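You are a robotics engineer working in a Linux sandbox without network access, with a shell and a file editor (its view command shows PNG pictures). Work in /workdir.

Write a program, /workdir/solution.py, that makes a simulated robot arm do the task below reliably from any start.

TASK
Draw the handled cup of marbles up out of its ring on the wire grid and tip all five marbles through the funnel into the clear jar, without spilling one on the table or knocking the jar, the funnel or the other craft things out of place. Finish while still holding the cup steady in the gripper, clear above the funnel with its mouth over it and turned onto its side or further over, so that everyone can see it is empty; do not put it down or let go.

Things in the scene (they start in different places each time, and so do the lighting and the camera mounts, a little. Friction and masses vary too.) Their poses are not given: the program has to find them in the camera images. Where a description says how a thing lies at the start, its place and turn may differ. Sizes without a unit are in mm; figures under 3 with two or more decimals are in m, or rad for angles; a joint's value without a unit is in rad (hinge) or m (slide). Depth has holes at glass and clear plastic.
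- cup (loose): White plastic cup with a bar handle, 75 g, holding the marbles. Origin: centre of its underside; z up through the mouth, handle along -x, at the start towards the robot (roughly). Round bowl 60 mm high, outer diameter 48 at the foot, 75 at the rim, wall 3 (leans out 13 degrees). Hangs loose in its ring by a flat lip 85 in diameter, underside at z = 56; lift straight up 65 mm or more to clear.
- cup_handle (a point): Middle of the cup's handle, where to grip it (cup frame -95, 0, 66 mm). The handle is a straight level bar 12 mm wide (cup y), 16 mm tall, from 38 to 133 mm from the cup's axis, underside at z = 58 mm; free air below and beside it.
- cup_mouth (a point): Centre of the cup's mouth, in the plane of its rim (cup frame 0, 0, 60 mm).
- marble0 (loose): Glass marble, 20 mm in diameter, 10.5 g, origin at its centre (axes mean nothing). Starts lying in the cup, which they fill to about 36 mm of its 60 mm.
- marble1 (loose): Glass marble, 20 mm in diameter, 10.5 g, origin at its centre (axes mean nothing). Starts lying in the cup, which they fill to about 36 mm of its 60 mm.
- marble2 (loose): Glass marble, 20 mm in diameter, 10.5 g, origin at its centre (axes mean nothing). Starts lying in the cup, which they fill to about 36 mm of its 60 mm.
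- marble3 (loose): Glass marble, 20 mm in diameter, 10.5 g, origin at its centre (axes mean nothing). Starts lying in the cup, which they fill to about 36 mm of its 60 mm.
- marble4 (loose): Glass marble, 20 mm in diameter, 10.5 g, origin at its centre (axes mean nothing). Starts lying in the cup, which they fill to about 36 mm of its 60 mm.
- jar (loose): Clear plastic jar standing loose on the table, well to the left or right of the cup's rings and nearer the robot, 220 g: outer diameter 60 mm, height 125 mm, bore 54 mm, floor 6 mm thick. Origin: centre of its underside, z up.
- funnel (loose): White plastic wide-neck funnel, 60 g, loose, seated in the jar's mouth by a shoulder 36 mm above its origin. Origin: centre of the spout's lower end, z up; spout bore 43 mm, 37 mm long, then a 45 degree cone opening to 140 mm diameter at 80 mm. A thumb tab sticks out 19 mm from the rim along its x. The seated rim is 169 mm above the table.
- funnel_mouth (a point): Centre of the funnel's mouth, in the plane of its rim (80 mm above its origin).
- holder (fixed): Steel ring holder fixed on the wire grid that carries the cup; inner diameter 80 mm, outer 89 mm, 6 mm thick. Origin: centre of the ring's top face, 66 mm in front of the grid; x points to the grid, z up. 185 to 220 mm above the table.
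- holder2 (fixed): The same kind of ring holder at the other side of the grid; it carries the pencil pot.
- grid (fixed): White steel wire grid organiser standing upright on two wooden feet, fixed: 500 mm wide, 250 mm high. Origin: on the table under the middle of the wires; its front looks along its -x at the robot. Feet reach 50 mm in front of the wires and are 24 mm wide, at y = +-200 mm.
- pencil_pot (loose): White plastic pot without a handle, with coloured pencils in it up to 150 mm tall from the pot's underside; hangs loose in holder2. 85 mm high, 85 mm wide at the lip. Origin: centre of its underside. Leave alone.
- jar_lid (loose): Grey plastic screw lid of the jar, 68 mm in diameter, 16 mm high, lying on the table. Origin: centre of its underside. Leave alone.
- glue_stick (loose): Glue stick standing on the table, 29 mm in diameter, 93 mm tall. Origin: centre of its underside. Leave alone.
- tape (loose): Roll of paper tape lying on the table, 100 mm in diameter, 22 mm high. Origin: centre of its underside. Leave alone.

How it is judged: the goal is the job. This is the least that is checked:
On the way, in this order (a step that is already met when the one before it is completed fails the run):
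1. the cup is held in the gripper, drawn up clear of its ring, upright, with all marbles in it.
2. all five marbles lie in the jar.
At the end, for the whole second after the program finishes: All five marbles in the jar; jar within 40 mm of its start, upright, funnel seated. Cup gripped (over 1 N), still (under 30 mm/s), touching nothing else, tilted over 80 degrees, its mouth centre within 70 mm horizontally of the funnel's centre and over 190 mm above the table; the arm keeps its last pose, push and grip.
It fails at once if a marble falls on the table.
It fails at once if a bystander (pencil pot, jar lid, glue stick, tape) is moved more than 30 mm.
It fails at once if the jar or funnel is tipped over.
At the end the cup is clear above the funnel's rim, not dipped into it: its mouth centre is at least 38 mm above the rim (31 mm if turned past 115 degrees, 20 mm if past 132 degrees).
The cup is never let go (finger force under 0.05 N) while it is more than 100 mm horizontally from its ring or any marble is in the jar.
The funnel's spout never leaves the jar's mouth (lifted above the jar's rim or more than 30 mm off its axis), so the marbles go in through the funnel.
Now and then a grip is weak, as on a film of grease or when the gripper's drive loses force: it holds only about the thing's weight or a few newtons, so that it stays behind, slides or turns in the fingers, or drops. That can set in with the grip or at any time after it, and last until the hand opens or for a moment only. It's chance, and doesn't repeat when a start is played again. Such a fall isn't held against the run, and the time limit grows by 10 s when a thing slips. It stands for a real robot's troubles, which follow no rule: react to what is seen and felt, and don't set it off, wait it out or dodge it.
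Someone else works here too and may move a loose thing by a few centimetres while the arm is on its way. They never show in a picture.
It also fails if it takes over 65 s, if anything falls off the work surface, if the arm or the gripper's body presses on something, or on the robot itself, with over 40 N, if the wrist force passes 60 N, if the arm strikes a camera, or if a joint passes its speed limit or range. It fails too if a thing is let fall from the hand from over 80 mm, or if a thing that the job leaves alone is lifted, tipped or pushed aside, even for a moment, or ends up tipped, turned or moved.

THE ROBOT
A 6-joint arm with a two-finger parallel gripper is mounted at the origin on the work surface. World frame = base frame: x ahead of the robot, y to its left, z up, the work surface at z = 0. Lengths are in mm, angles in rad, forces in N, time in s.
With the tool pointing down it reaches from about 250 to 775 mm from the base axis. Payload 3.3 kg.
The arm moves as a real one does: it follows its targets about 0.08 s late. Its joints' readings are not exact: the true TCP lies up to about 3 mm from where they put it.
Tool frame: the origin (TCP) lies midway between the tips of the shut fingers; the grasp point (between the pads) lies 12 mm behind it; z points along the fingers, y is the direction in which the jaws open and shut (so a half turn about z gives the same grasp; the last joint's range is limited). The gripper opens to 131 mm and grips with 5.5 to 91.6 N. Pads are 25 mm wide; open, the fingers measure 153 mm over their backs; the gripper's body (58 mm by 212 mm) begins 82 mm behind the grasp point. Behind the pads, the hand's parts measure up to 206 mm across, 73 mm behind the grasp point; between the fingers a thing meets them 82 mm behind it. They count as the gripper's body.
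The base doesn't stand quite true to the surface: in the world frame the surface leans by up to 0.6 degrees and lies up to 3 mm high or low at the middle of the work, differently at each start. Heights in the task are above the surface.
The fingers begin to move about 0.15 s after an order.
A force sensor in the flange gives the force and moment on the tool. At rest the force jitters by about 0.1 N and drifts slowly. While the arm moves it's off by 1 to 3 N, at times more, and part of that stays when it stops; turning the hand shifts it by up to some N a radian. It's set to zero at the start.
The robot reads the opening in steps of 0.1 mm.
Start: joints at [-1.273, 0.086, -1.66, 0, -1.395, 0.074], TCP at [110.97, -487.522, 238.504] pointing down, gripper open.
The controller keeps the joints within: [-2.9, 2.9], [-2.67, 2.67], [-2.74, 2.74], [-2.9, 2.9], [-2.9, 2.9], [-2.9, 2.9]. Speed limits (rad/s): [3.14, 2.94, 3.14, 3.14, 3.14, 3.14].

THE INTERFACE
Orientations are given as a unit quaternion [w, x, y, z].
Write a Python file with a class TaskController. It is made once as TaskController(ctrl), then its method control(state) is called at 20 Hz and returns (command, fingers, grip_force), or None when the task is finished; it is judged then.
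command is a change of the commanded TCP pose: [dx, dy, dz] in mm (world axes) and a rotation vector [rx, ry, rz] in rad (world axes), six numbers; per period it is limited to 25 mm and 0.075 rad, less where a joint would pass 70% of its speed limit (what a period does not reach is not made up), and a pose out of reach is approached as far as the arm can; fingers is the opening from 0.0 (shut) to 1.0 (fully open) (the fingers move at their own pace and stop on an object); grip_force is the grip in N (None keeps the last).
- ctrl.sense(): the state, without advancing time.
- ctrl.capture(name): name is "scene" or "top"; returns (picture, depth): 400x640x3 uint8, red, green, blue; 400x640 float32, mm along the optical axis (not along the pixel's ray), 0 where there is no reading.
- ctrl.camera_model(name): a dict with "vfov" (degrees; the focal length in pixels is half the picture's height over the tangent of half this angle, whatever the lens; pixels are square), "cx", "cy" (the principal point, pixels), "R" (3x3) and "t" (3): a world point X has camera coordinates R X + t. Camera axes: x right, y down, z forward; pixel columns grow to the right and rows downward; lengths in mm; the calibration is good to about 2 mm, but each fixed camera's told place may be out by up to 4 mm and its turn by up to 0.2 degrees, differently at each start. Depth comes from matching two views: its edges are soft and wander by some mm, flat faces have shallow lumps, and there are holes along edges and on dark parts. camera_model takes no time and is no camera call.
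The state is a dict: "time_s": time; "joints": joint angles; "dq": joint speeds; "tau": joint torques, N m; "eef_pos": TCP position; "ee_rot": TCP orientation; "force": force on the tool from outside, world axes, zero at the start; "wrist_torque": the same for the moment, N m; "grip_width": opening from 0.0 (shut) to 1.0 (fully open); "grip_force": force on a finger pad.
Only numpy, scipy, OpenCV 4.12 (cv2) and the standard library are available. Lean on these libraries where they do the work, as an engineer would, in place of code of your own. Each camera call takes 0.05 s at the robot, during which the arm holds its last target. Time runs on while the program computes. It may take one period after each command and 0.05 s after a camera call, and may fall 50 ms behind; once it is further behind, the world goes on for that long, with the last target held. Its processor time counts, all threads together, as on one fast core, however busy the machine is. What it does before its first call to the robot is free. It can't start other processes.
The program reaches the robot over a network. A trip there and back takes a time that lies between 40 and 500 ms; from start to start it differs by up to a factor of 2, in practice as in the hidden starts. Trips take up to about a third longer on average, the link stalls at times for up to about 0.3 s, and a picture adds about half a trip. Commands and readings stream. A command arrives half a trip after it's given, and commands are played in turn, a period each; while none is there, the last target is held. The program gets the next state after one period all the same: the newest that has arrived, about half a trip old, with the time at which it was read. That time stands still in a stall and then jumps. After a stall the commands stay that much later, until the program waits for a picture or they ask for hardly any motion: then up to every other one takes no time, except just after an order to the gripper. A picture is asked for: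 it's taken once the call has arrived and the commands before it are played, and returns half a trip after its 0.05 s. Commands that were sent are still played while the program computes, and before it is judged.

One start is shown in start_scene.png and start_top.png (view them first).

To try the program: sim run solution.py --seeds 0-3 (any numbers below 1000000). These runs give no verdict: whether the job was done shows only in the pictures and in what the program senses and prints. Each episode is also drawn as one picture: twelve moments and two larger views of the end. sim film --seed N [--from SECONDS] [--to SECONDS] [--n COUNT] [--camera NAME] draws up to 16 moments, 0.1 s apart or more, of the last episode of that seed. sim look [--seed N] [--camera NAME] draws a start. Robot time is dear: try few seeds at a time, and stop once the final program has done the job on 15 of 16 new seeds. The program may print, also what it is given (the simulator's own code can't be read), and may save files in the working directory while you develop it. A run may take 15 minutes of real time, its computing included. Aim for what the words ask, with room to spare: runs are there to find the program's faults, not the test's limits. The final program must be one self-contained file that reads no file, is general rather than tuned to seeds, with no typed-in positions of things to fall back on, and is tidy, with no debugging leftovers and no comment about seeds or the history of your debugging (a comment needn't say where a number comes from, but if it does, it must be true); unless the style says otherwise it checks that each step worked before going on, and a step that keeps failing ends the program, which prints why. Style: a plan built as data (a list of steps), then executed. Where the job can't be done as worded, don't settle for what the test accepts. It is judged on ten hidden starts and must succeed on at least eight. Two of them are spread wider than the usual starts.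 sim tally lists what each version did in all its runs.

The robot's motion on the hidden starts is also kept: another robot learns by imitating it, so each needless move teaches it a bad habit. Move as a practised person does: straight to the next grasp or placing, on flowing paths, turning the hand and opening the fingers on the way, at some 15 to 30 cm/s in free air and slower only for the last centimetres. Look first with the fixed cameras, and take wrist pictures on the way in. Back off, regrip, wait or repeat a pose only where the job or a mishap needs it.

View /workdir/start_scene.png

View /workdir/start_top.png

```bash
cd /workdir; ls -la; sim --help; sim run --help; sim look --help; sim film --help; nproc; python3 -c "import matplotlib; print(matplotlib.__version__)"
```

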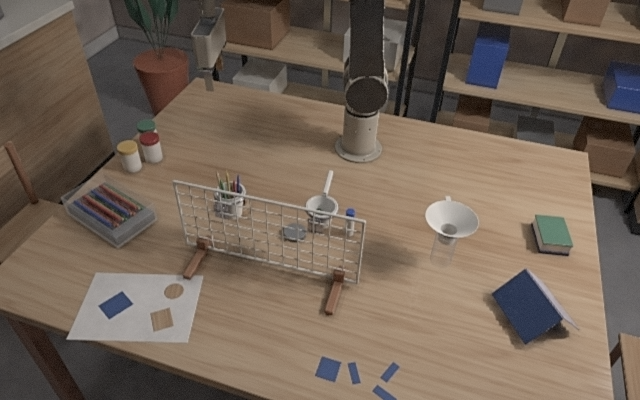

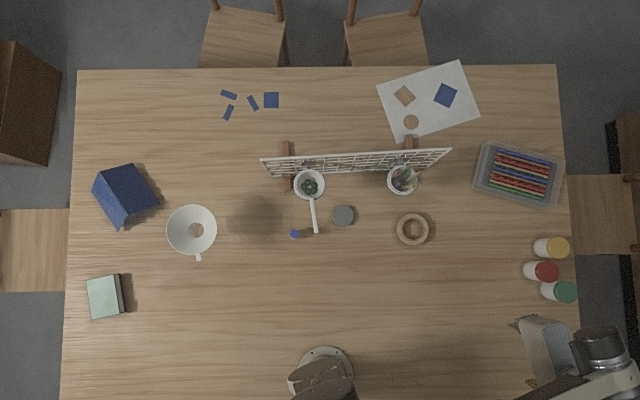

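```text
total 728
drwxr-xr-x  3 agent agent   4096 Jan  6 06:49 .
drwxr-xr-x 23 root  root    4096 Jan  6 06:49 ..
drwxr-xr-x  2 agent agent   4096 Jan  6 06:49 pics
-rw-r--r--  1 agent agent 365772 Jan  1  1970 start_scene.png
-rw-r--r--  1 agent agent 362334 Jan  1  1970 start_top.png
usage: sim [-h] {run,look,film,tally} ...

positional arguments:
  {run,look,film,tally}

options:
  -h, --help            show this help message and exit
usage: sim run [-h] [--seeds SEEDS] [--film] program

positional arguments:
  program

options:
  -h, --help     show this help message and exit
  --seeds SEEDS
  --film
usage: sim look [-h] [--seed SEED] [--camera CAMERA]

options:
  -h, --help       show this help message and exit
  --seed SEED
  --camera CAMERA
usage: sim film [-h] [--seed SEED] [--from START] [--to STOP] [--n N]
                [--camera CAMERA]

options:
  -h, --help       show this help message and exit
  --seed SEED
  --from START
  --to STOP
  --n N
  --camera CAMERA
4
Traceback (most recent call last):
  File "<string>", line 1, in <module>
    import matplotlib; print(matplotlib.__version__)
    ^^^^^^^^^^^^^^^^^
ModuleNotFoundError: No module named 'matplotlib'
```

```bash
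cd /workdir; mkdir -p data; cat > grab.py <<'E'
import numpy as np, pickle, time, os
class TaskController:
    def __init__(s, ctrl):
        s.c=ctrl
    def control(s, st):
        d={'st':st}
        print(st)
        for n in ('top','scene'):
            d[n]=[]
            for k in range(2):
                d[n].append(s.c.capture(n)); print(n, s.c.sense()['time_s'])
            d[n+'_m']=s.c.camera_model(n)
            print(d[n+'_m'])
        k=len(os.listdir('/workdir/data'))
        pickle.dump(d,open('/workdir/data/g%d.pkl'%k,'wb'))
        return None
E
time sim run grab.py --seeds 0-3; ls data pics
```

```text
seed 0: ran (2.93 s, 0.05 s of it while the program computed)
  peaks (forces smoothed over 0.04 s; joint_speed as a share of its limit): {'wrist_N': 0.04, 'joint_speed': 0.0}
  printed:
    {'time_s': 0.0, 'joints': array([-1.27301118e+00,  8.64881055e-02, -1.66076875e+00,  1.18749270e-04,
           -1.39520325e+00,  7.39679088e-02]), 'dq': array([ 0.00144401, -0.00072998, -0.00230262, -0.00102302, -0.00202227,
           -0.00015737]), 'tau': array([-4.73960870e-02, -2.22313706e+01,  1.91455183e+01, -9.87417094e-01,
            2.32412604e-02,  2.81357930e-03]), 'eef_pos': array([ 110.93923255, -487.30128065,  238.08702798]), 'ee_rot': array([-2.92989349e-04,  7.81643379e-01, -6.23725450e-01, -3.25099338e-04]), 'force': array([0., 0., 0.]), 'wrist_torque': array([-6.27189659e-05, -8.82475888e-04,  5.33818842e-04]), 'grip_force': 0.0, 'grip_width': 0.9998932764140877}
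    top 0.3167
    top 0.7167
    {'vfov': 52.42778739978375, 'cx': 321.4977776499453, 'cy': 200.54412540070362, 'R': array([[-0.0059118 , -0.99997659, -0.00344526],
           [-0.9923089 ,  0.00629241, -0.12362627],
           [ 0.12364505,  0.00268791, -0.99232287]]), 't': array([  -7.3180423 ,  530.31707675, 1228.60137924])}
    scene 1.125
    scene 1.5
    {'vfov': 42.869998366653654, 'cx': 315.6365004148822, 'cy': 199.91585957163255, 'R': array([[-0.29619935,  0.95505977,  0.01125943],
           [ 0.66135312,  0.21358678, -0.71902207],
           [-0.68911392, -0.20552741, -0.69489603]]), 't': array([ 141.43870917, -228.68660412, 1833.4612059 ])}
seed 1: ran (2.8 s, 0.15 s of it while the program computed)
  peaks (forces smoothed over 0.04 s; joint_speed as a share of its limit): {'wrist_N': 0.04, 'joint_speed': 0.0}
  printed:
    {'time_s': 0.0, 'joints': array([-1.27300158e+00,  8.65025963e-02, -1.66078696e+00,  9.95992518e-05,
           -1.39519744e+00,  7.40074468e-02]), 'dq': array([-0.00072761,  0.00034252, -0.00085288,  0.00019306,  0.00133194,
            0.00209438]), 'tau': array([ 1.84930662e-01, -2.85186655e+01,  2.30674330e+01, -9.52630264e-01,
            1.68264079e-02,  6.54122850e-03]), 'eef_pos': array([ 110.93579899, -487.29616367,  238.07229324]), 'ee_rot': array([-2.92785599e-04,  7.81635084e-01, -6.23735836e-01, -3.41528274e-04]), 'force': array([0., 0., 0.]), 'wrist_torque': array([0.0102284 , 0.00681854, 0.00385417]), 'grip_force': 0.0, 'grip_width': 0.9998932764140877}
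    top 0.3917
    top 0.675
    {'vfov': 52.42778739978375, 'cx': 321.4977776499453, 'cy': 200.54412540070362, 'R': array([[-0.02010734, -0.9997969 , -0.00136425],
           [-0.99201211,  0.0201207 , -0.1245276 ],
           [ 0.12452975, -0.00115057, -0.99221521]]), 't': array([  12.94399537,  529.41975802, 1249.56707962])}
    scene 1.0667
    scene 1.4
    {'vfov': 42.869998366653654, 'cx': 315.6365004148822, 'cy': 199.91585957163255, 'R': array([[-0.26794556,  0.96339833,  0.0082962 ],
           [ 0.65242483,  0.1877786 , -0.73422139],
           [-0.70890551, -0.19131871, -0.67885943]]), 't': array([ 119.06627291, -231.16368681, 1811.82675855])}
seed 2: ran (2.69 s, 0.12 s of it while the program computed)
  peaks (forces smoothed over 0.04 s; joint_speed as a share of its limit): {'wrist_N': 0.03, 'joint_speed': 0.0}
  printed:
    {'time_s': 0.0, 'joints': array([-1.27297498e+00,  8.65018892e-02, -1.66077989e+00,  1.18106587e-04,
           -1.39521560e+00,  7.40196690e-02]), 'dq': array([-0.00085488, -0.00119144,  0.00115167,  0.00105376,  0.00170411,
           -0.00229623]), 'tau': array([-9.96835693e-02, -2.22244735e+01,  1.91499891e+01, -9.95485197e-01,
            2.43753508e-02, -5.10875144e-03]), 'eef_pos': array([ 110.95382956, -487.28808748,  238.0750182 ]), 'ee_rot': array([-3.03231150e-04,  7.81638557e-01, -6.23731479e-01, -3.40681197e-04]), 'force': array([0., 0., 0.]), 'wrist_torque': array([-0.00015702,  0.00148596,  0.00112055]), 'grip_force': 0.0, 'grip_width': 0.9998932764140877}
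    top 0.3833
    top 0.675
    {'vfov': 52.42778739978375, 'cx': 321.4977776499453, 'cy': 200.54412540070362, 'R': array([[ 0.01480056, -0.99968451,  0.02029345],
           [-0.99151285, -0.01729528, -0.12885315],
           [ 0.12916348, -0.01821412, -0.99145602]]), 't': array([ -20.09942984,  531.91904982, 1248.77434432])}
    scene 0.9667
    scene 1.3
    {'vfov': 42.869998366653654, 'cx': 315.6365004148822, 'cy': 199.91585957163255, 'R': array([[-0.29175816,  0.95642074, -0.01168551],
           [ 0.6630741 ,  0.19343699, -0.72312853],
           [-0.68935471, -0.21872701, -0.69061464]]), 't': array([ 162.05799423, -242.77885953, 1836.74042341])}
seed 3: ran (3.02 s, 0.08 s of it while the program computed)
  peaks (forces smoothed over 0.04 s; joint_speed as a share of its limit): {'wrist_N': 0.03, 'joint_speed': 0.0}
  printed:
    {'time_s': 0.0, 'joints': array([-1.27298670e+00,  8.65025422e-02, -1.66079425e+00,  1.19065329e-04,
           -1.39517641e+00,  7.39995265e-02]), 'dq': array([-0.00129661,  0.00145519,  0.00057744,  0.00164214, -0.00105816,
           -0.00129687]), 'tau': array([-2.29192030e-01, -2.24224667e+01,  1.91054313e+01, -1.00923366e+00,
            5.39168281e-03, -1.01018321e-03]), 'eef_pos': array([ 110.95060716, -487.29638783,  238.06795941]), 'ee_rot': array([-2.96805066e-04,  7.81641132e-01, -6.23728261e-01, -3.30429246e-04]), 'force': array([0., 0., 0.]), 'wrist_torque': array([-0.00805225,  0.0012612 ,  0.00613843]), 'grip_force': 0.0, 'grip_width': 0.9998932764140877}
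    top 0.375
    top 0.7583
    {'vfov': 52.42778739978375, 'cx': 321.4977776499453, 'cy': 200.54412540070362, 'R': array([[ 0.0233516 , -0.99965993, -0.01160703],
           [-0.99388258, -0.02195991, -0.10823667],
           [ 0.10794498,  0.01406352, -0.99405739]]), 't': array([   6.7726245 ,  508.03849814, 1257.85640218])}
    scene 1.225
    scene 1.6
    {'vfov': 42.869998366653654, 'cx': 315.6365004148822, 'cy': 199.91585957163255, 'R': array([[-0.28833375,  0.95751256, -0.00577495],
           [ 0.66933092,  0.19723403, -0.71630639],
           [-0.68473335, -0.21040066, -0.69776199]]), 't': array([ 158.2334883 , -247.09300517, 1829.95115047])}
4 run
data:
g0.pkl
g1.pkl
g2.pkl
g3.pkl

pics:

real	0m21.585s
user	0m0.039s
sys	0m0.008s
```

```bash
cd /workdir; sim run grab.py --seeds 4-11 >/dev/null; cat > viz.py <<'E'
import numpy as np,pickle,cv2
def load(k): return pickle.load(open(f'/workdir/data/g{k}.pkl','rb'))
def cloud(dep,m):
    f=200/np.tan(np.radians(m['vfov'])/2)
    v,u=np.mgrid[:400,:640]
    P=np.stack([(u-m['cx'])/f*dep,(v-m['cy'])/f*dep,dep],-1)
    return (P-m['t'])@m['R']
def hmap(dep,m,lo=-20,hi=280):
    W=cloud(dep,m); z=np.clip((W[...,2]-lo)/(hi-lo),0,1)
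    im=cv2.applyColorMap((z*255).astype(np.uint8),cv2.COLORMAP_TURBO); im[dep==0]=0
    return im
if __name__=='__main__':
    for n in('top','scene'):
        ims=[load(k)[n][0][0][...,::-1] for k in range(12)]
        cv2.imwrite(f'all_{n}.png',np.vstack([np.hstack(ims[i*3:i*3+3]) for i in range(4)]))
    d=load(0)
    rows=[]
    for n,sl in(('top',np.s_[120:290,140:470]),('scene',np.s_[150:320,160:490])):
        rgb,dep=d[n][0]
        rows.append(np.hstack([cv2.resize(x[sl],None,fx=3,fy=3,interpolation=cv2.INTER_NEAREST) for x in (rgb[...,::-1],hmap(dep,d[n+'_m']))]))
    cv2.imwrite('z.png',np.vstack(rows))
E
python3 viz.py
```

View /workdir/all_top.png

View /workdir/all_scene.png

View /workdir/z.png

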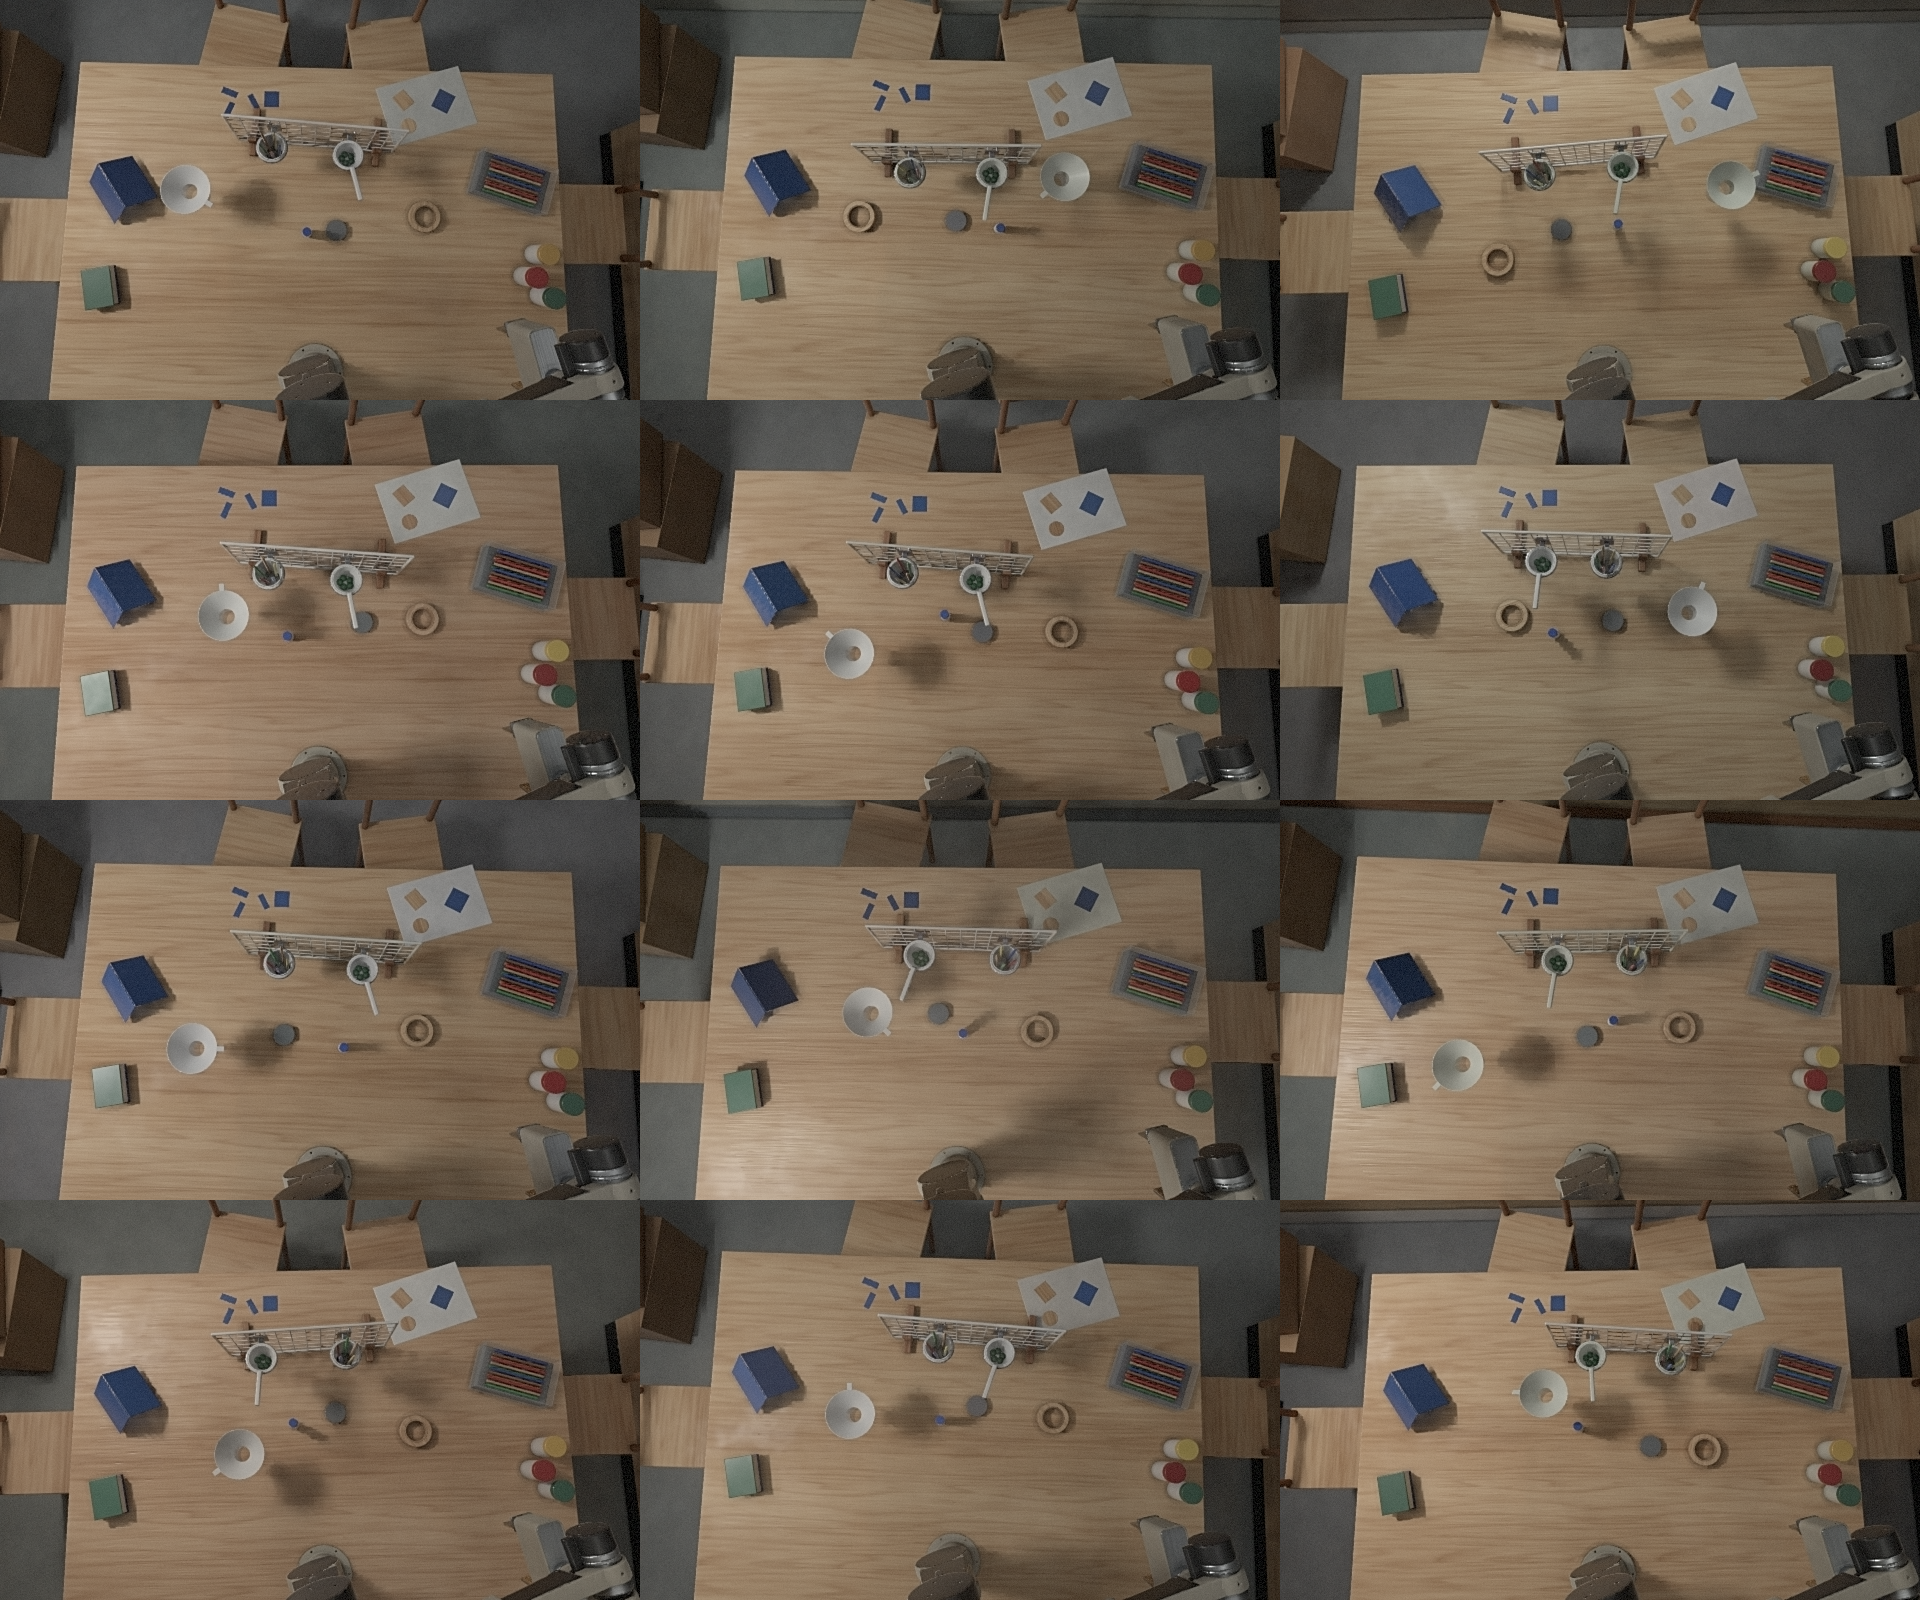

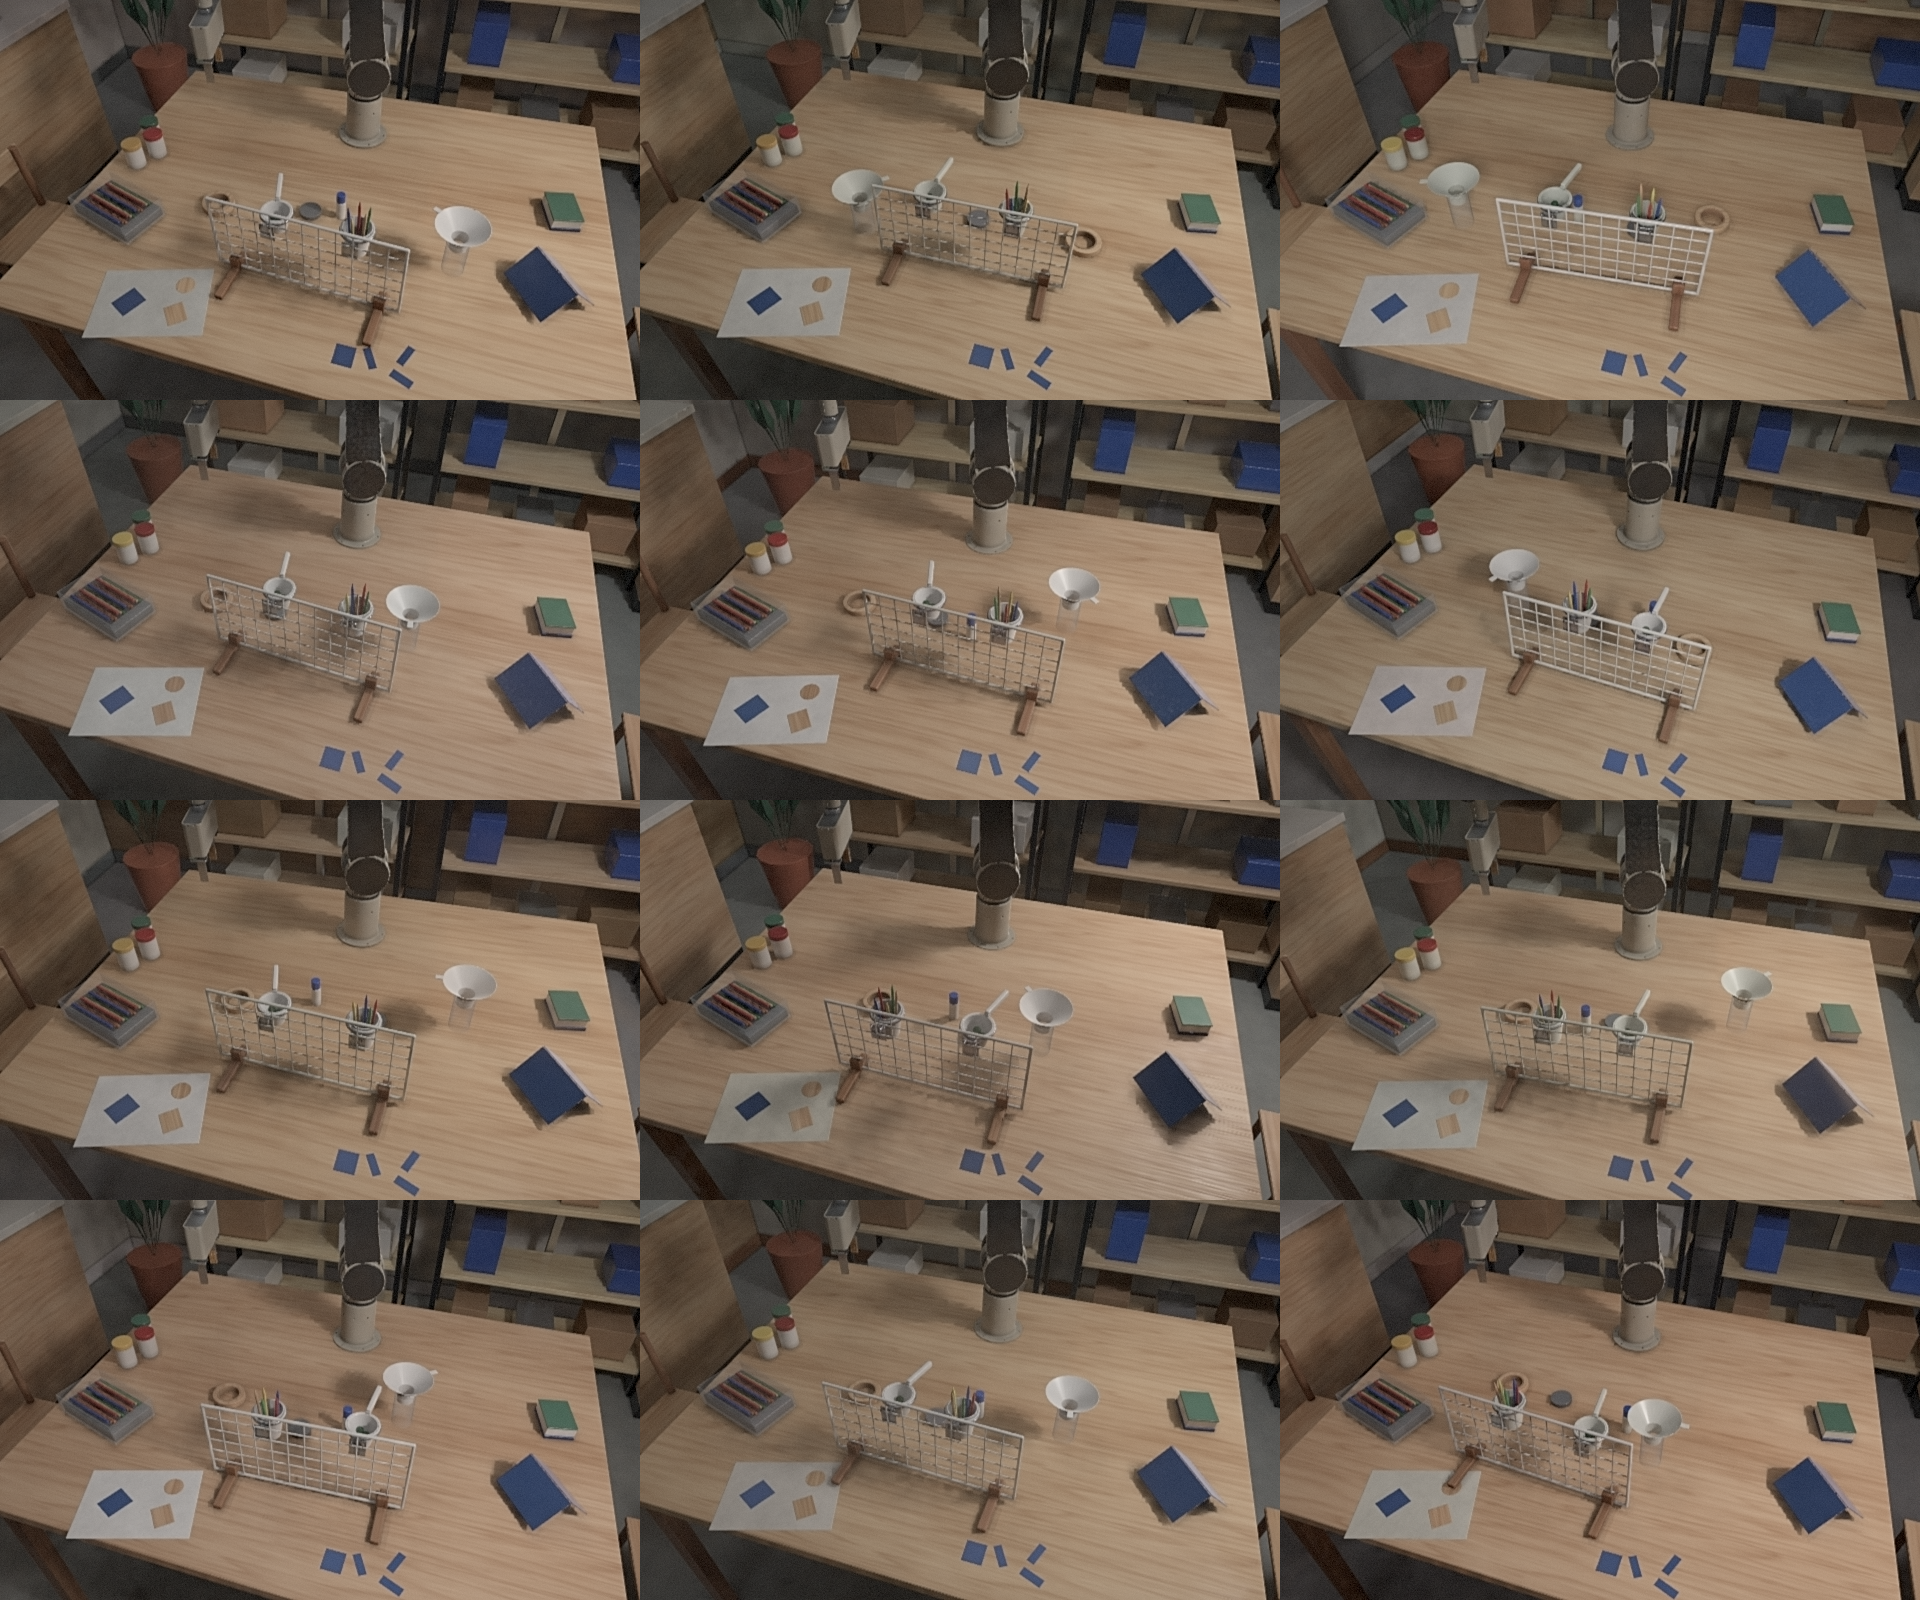

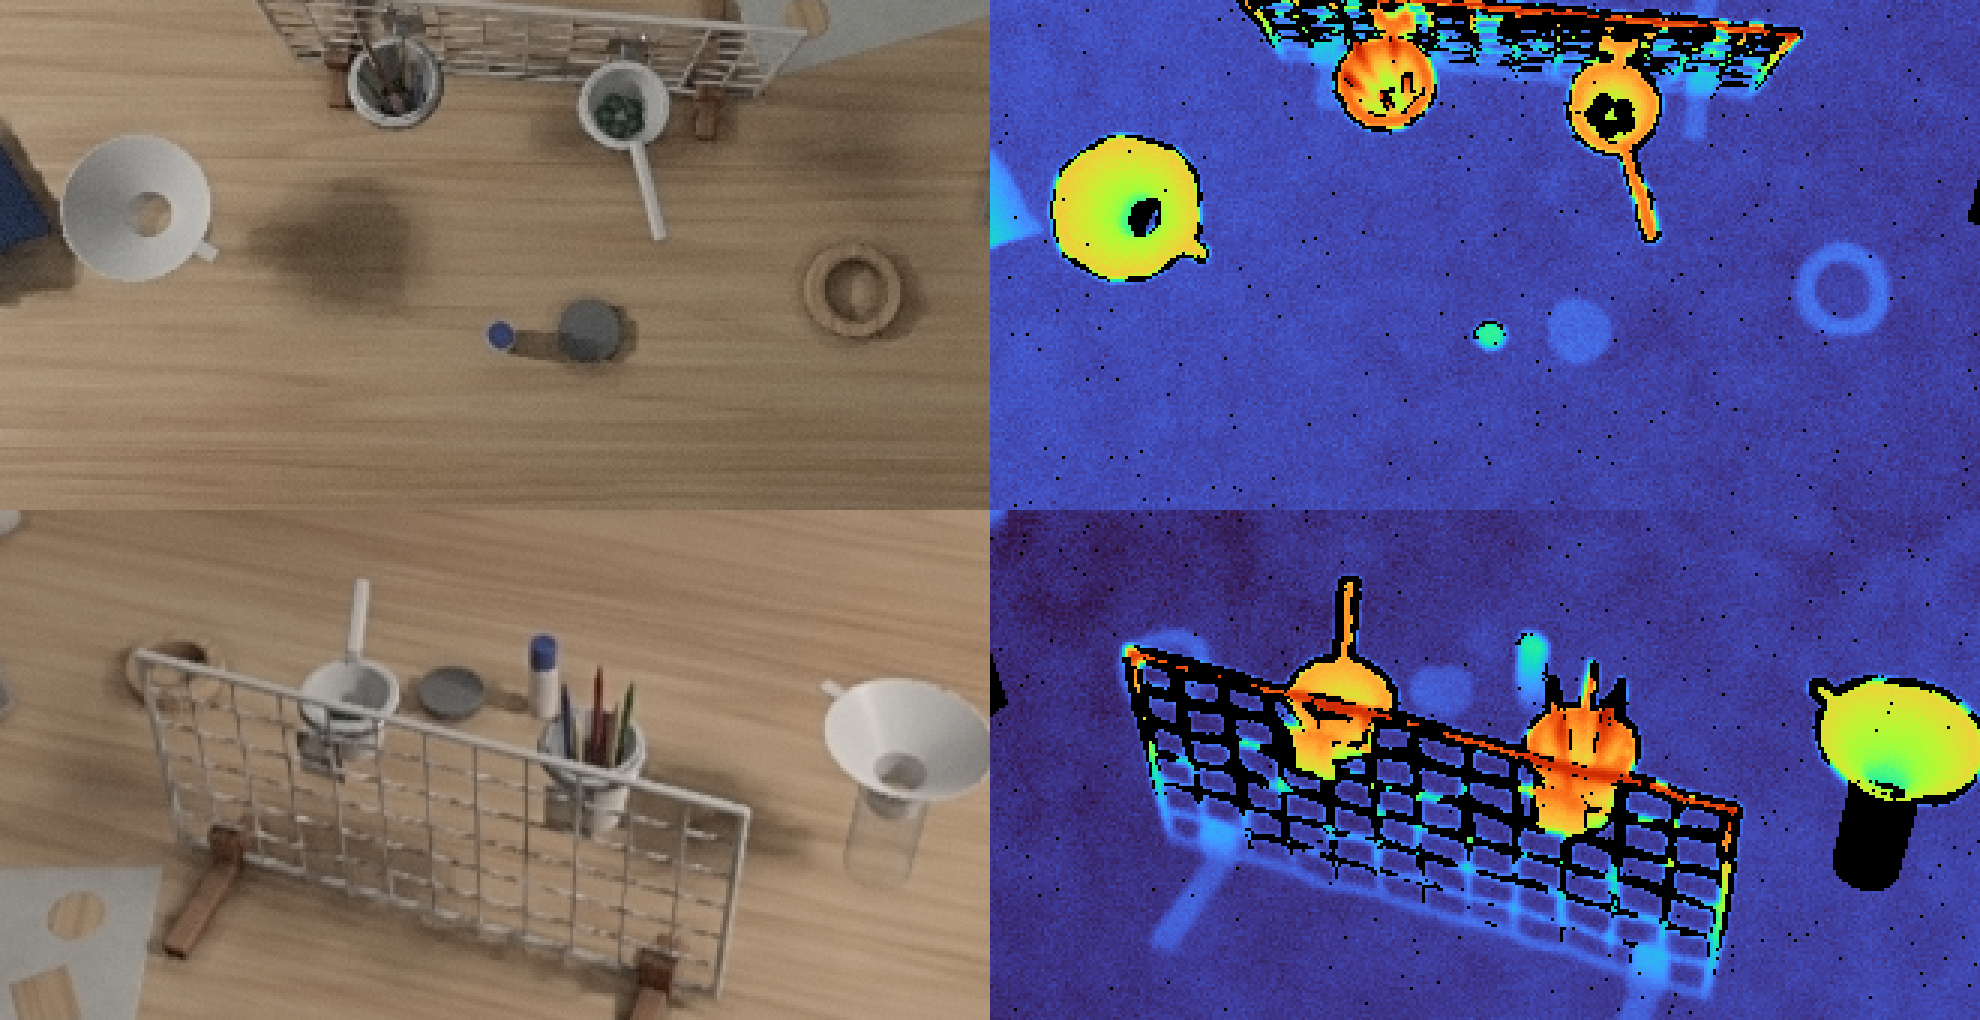

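```bash
cd /workdir; cat > kin_run.py <<'E'
import numpy as np, pickle
from scipy.spatial.transform import Rotation as Ro, Slerp
class TaskController:
    def __init__(s, ctrl):
        s.c=ctrl; s.g=s.run(); s.log=[]; s.pics=[]
    def control(s, st):
        s.st=st
        try:
            o=next(s.g); s.log.append((st,s.p.copy(),s.R.as_quat(),o)); return o
        except StopIteration:
            pickle.dump((s.log,s.pics,{n:s.c.camera_model(n) for n in('top','scene')}),open('/workdir/kin.pkl','wb')); return None
    def go(s,p,R,T,f=1.0):
        n=int(T*20); p0=s.p.copy(); sl=Slerp([0,1],Ro.concatenate([s.R,R]))
        for i in range(1,n+1):
            u=i/n; u=u*u*(3-2*u); pn=p0+(np.array(p)-p0)*u; Rn=sl(u)
            c=np.r_[pn-s.p,(Rn*s.R.inv()).as_rotvec()]; s.p=pn; s.R=Rn
            yield c,f,None
        for i in range(6): yield np.zeros(6),f,None
    def run(s):
        s.p=s.st['eef_pos'].copy(); s.R=Ro.from_quat(np.roll(s.st['ee_rot'],-1))
        D=Ro.from_euler('x',np.pi)
        E=lambda y,p,r: Ro.from_euler('z',y)*Ro.from_euler('x',r)*Ro.from_euler('y',-p)*D
        yield from s.go([400,-250,430],E(0,0,0),2.5,0.3)
        s.pics.append((s.st,s.c.capture('top'),s.c.capture('scene')))
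        yield from s.go([480,-100,450],E(0,0.8,0),1.6,0.3)
        yield from s.go([480,0,450],E(0.2,0.6,1.3),2,0.1)
        s.pics.append((s.st,s.c.capture('top'),s.c.capture('scene')))
        yield from s.go([450,100,450],E(0,0.4,-0.8),2.5,0.1)
        s.pics.append((s.st,s.c.capture('top'),s.c.capture('scene')))
        yield from s.go([400,150,400],E(0.8,-0.3,0),2,0.5)
E
sim run kin_run.py --seeds 0; ls pics
```

```text
seed 0: ran (16.07 s)
  peaks (forces smoothed over 0.04 s; joint_speed as a share of its limit): {'wrist_N': 1.27, 'joint_speed': 0.57}
seed 0 drawn, picture: /workdir/pics/film_13_0.png
1 run
film_13_0.png
```

View /workdir/pics/film_13_0.png

```bash
cd /workdir; cat > kinfit.py <<'E'
import numpy as np,pickle,cv2
from scipy.spatial.transform import Rotation as Ro
from scipy.optimize import least_squares
np.set_printoptions(precision=3,suppress=True,linewidth=200)
log,pics,ms=pickle.load(open('kin.pkl','rb'))
Q=np.array([l[0]['joints'] for l in log]);P=np.array([l[0]['eef_pos'] for l in log]);R=Ro.from_quat(np.array([np.roll(l[0]['ee_rot'],-1) for l in log]))
for l in log[::8]: print(round(l[0]['time_s'],2),l[0]['joints'],l[0]['eef_pos']-l[1],l[0]['force'],l[0]['wrist_torque'],round(l[0]['grip_width'],3))
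import itertools
best=[]
for sg in itertools.product([1,-1],repeat=5):
    ax=np.array([[0,0,1],[0,sg[0],0],[0,sg[1],0],[0,0,sg[2]],[0,sg[3],0],[0,0,sg[4]]],float)
    Rs=[Ro.identity(len(Q))]
    for j in range(6): Rs.append(Rs[-1]*Ro.from_rotvec(Q[:,j:j+1]*ax[j]))
    T=Rs[-1].inv()*R; e=(T*T.mean().inv()).magnitude().mean()
    best.append((e,sg,T.mean().as_matrix(),Rs))
best.sort(key=lambda b:b[0]); print(best[0][:3],best[1][:2])
Rs=best[0][3]
A=np.concatenate([r.as_matrix() for r in Rs],2).reshape(-1,21)
x=np.linalg.lstsq(A,P.ravel(),rcond=1e-4)[0]; print(x.reshape(7,3), np.abs(A@x-P.ravel()).max())
cv2.imwrite('z.png',np.vstack([np.hstack([p[1][0][...,::-1],p[2][0][...,::-1]]) for p in pics]))
E
python3 kinfit.py
```

View /workdir/z.png

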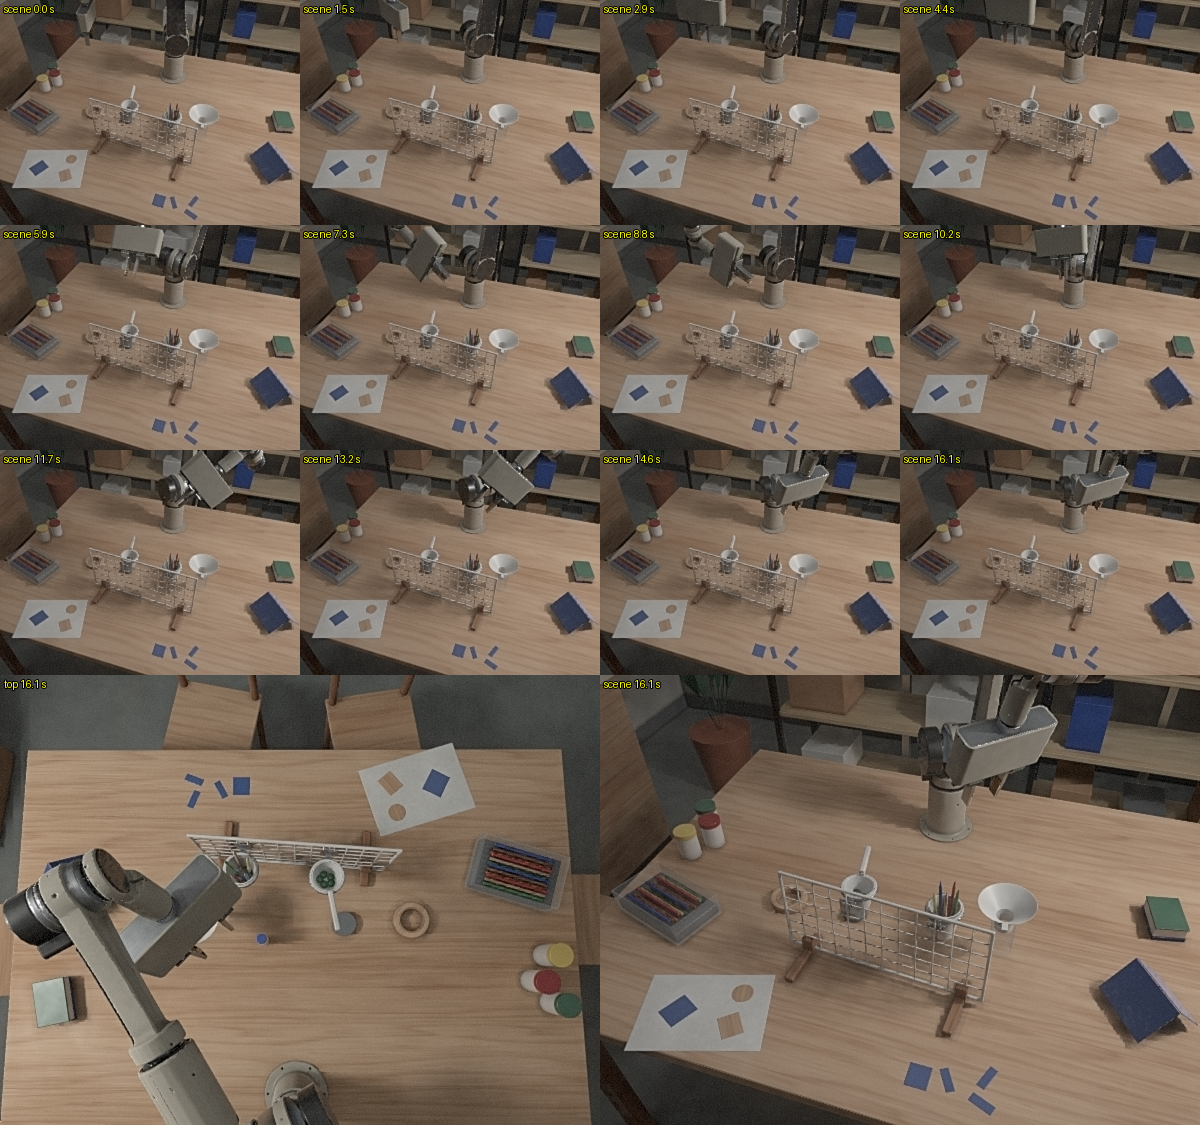

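```text
0.0 [-1.273  0.086 -1.661  0.    -1.395  0.074] [-0.342 -0.281 -0.227] [0. 0. 0.] [-0.    -0.001  0.001] 1.0
0.27 [-1.273  0.086 -1.661  0.    -1.395  0.072] [-24.54  -20.241 -16.42 ] [-0.502 -0.479 -0.392] [-0.018  0.036  0.002] 1.0
0.69 [-1.204  0.04  -1.668  0.    -1.432  0.012] [-49.403 -41.108 -32.293] [-2.253  0.34  -0.447] [-0.017  0.064 -0.   ] 0.347
1.09 [-1.059 -0.028 -1.666  0.    -1.509 -0.097] [-63.031 -48.906 -43.402] [-2.494  0.043 -0.357] [-0.009  0.091  0.006] 0.3
1.49 [-0.866 -0.067 -1.607  0.    -1.605 -0.219] [-62.824 -48.951 -42.721] [-2.874  0.244  0.072] [-0.023  0.109  0.009] 0.3
1.86 [-0.696 -0.062 -1.513  0.    -1.687 -0.324] [-56.879 -43.667 -35.317] [-3.84  -2.903 -0.614] [-0.069  0.19   0.027] 0.3
2.26 [-0.549 -0.016 -1.393  0.    -1.762 -0.425] [-28.233 -19.996 -16.205] [-4.55  -1.464  0.811] [-0.051  0.185  0.048] 0.3
2.65 [-0.483  0.025 -1.316  0.    -1.8   -0.479] [-1.157 -1.228 -0.318] [-4.588 -2.473 -0.01 ] [-0.068  0.156  0.042] 0.3
3.92 [-0.481  0.026 -1.313  0.002 -1.801 -0.481] [-15.103 -28.534  -3.262] [-6.141 -2.844 -0.563] [-0.115  0.24   0.049] 0.3
4.35 [-0.46  -0.108 -1.436  0.077 -1.658 -0.447] [-26.357 -50.198  -6.074] [-5.087 -4.049 -1.737] [-0.146  0.404  0.007] 0.3
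4.76 [-0.409 -0.323 -1.649  0.175 -1.403 -0.401] [-25.492 -48.355  -5.458] [-5.084 -3.74  -1.661] [-0.104  0.741 -0.003] 0.3
5.12 [-0.325 -0.509 -1.852  0.226 -1.143 -0.349] [-11.729 -20.575  -1.548] [-5.868 -2.873 -3.653] [-0.083  1.001 -0.016] 0.3
5.54 [-0.268 -0.586 -1.945  0.229 -1.011 -0.312] [-0.513 -0.873  1.071] [-3.814 -3.215 -2.651] [-0.119  1.059 -0.035] 0.3
5.96 [-0.288 -0.575 -1.936  0.268 -1.027 -0.335] [  0.015 -15.098  -0.559] [-3.565 -2.515 -3.043] [-0.131  1.119 -0.033] 0.145
6.35 [-0.459 -0.473 -1.841  0.551 -1.209 -0.46 ] [  0.25  -25.98    0.166] [-4.455 -2.589 -1.433] [-0.374  1.004  0.019] 0.1
6.76 [-0.635 -0.301 -1.752  0.857 -1.473 -0.513] [  0.385 -27.968   0.094] [-4.808 -2.132 -0.43 ] [-0.688  0.844  0.083] 0.1
7.17 [-0.72  -0.116 -1.727  1.101 -1.689 -0.482] [  0.862 -19.588  -0.646] [-4.534 -0.76   1.674] [-1.004  0.672  0.122] 0.1
7.56 [-0.734  0.001 -1.741  1.248 -1.801 -0.443] [ 1.555 -4.549  0.78 ] [-4.381 -1.701  0.929] [-1.105  0.51   0.101] 0.1
8.81 [-0.735  0.025 -1.751  1.279 -1.826 -0.434] [ 0.892 -3.055  0.263] [-4.717 -2.326  1.766] [-1.108  0.47   0.121] 0.1
9.21 [-0.717 -0.014 -1.744  1.227 -1.796 -0.423] [  2.876 -14.096  -1.704] [-5.537 -3.335  0.313] [-1.113  0.509  0.112] 0.1
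9.6 [-0.6   -0.153 -1.704  1.017 -1.672 -0.36 ] [  5.289 -21.254  -0.421] [-3.348 -3.421  1.633] [-1.005  0.551  0.093] 0.1
10.01 [-0.265 -0.316 -1.667  0.569 -1.475 -0.146] [  5.514 -25.022  -0.341] [-5.622 -1.201 -1.985] [-0.642  0.655  0.078] 0.1
10.39 [ 0.275 -0.357 -1.665 -0.09  -1.409  0.26 ] [  7.052 -23.353   7.317] [-4.38  -2.269 -1.584] [-0.118  0.662  0.016] 0.1
10.78 [ 0.668 -0.229 -1.675 -0.573 -1.582  0.534] [  5.063 -14.909   5.821] [-5.883 -4.698 -2.09 ] [ 0.373  0.733 -0.08 ] 0.1
11.21 [ 0.832 -0.083 -1.684 -0.8   -1.735  0.619] [ 1.79 -2.43  3.78] [-5.05  -3.605 -3.162] [ 0.714  0.713 -0.126] 0.1
12.42 [ 0.855 -0.048 -1.69  -0.837 -1.767  0.627] [ 2.168 -2.321  2.574] [-4.606 -4.844 -2.781] [ 0.754  0.685 -0.148] 0.1
12.85 [ 0.848 -0.048 -1.677 -0.8   -1.767  0.576] [ 9.1   -9.026  7.694] [-5.087 -4.898 -1.979] [ 0.719  0.653 -0.151] 0.41
13.25 [ 0.793 -0.054 -1.603 -0.644 -1.768  0.372] [ 14.349 -13.349  13.386] [-4.987 -4.694 -1.793] [ 0.568  0.572 -0.092] 0.5
13.64 [ 0.69  -0.021 -1.489 -0.422 -1.816  0.091] [ 13.396 -13.701  15.345] [-6.266 -5.55  -0.91 ] [ 0.307  0.389 -0.052] 0.5
14.05 [ 0.579  0.061 -1.374 -0.213 -1.908 -0.165] [ 7.952 -8.071  9.536] [-5.861 -5.391  0.866] [0.161 0.117 0.03 ] 0.5
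14.43 [ 0.521  0.126 -1.312 -0.104 -1.978 -0.297] [ 0.791 -0.792  1.643] [-5.172 -6.536  0.379] [ 0.073 -0.056  0.079] 0.5
(np.float64(5.001985973091973e-16), (1, -1, 1, -1, 1), array([[-1., -0., -0.],
       [ 0., -1.,  0.],
       [-0.,  0.,  1.]])) (np.float64(0.2702317228970177), (-1, 1, -1, -1, -1))
[[  0.     -0.    139.495]
 [  0.      4.493 139.495]
 [ -0.      4.493 391.76 ]
 [  0.      4.493 236.1  ]
 [ -0.    -25.22  236.1  ]
 [ -0.    -25.22  174.15 ]
 [ -0.     -0.    174.15 ]] 1.9326762412674725e-12
```

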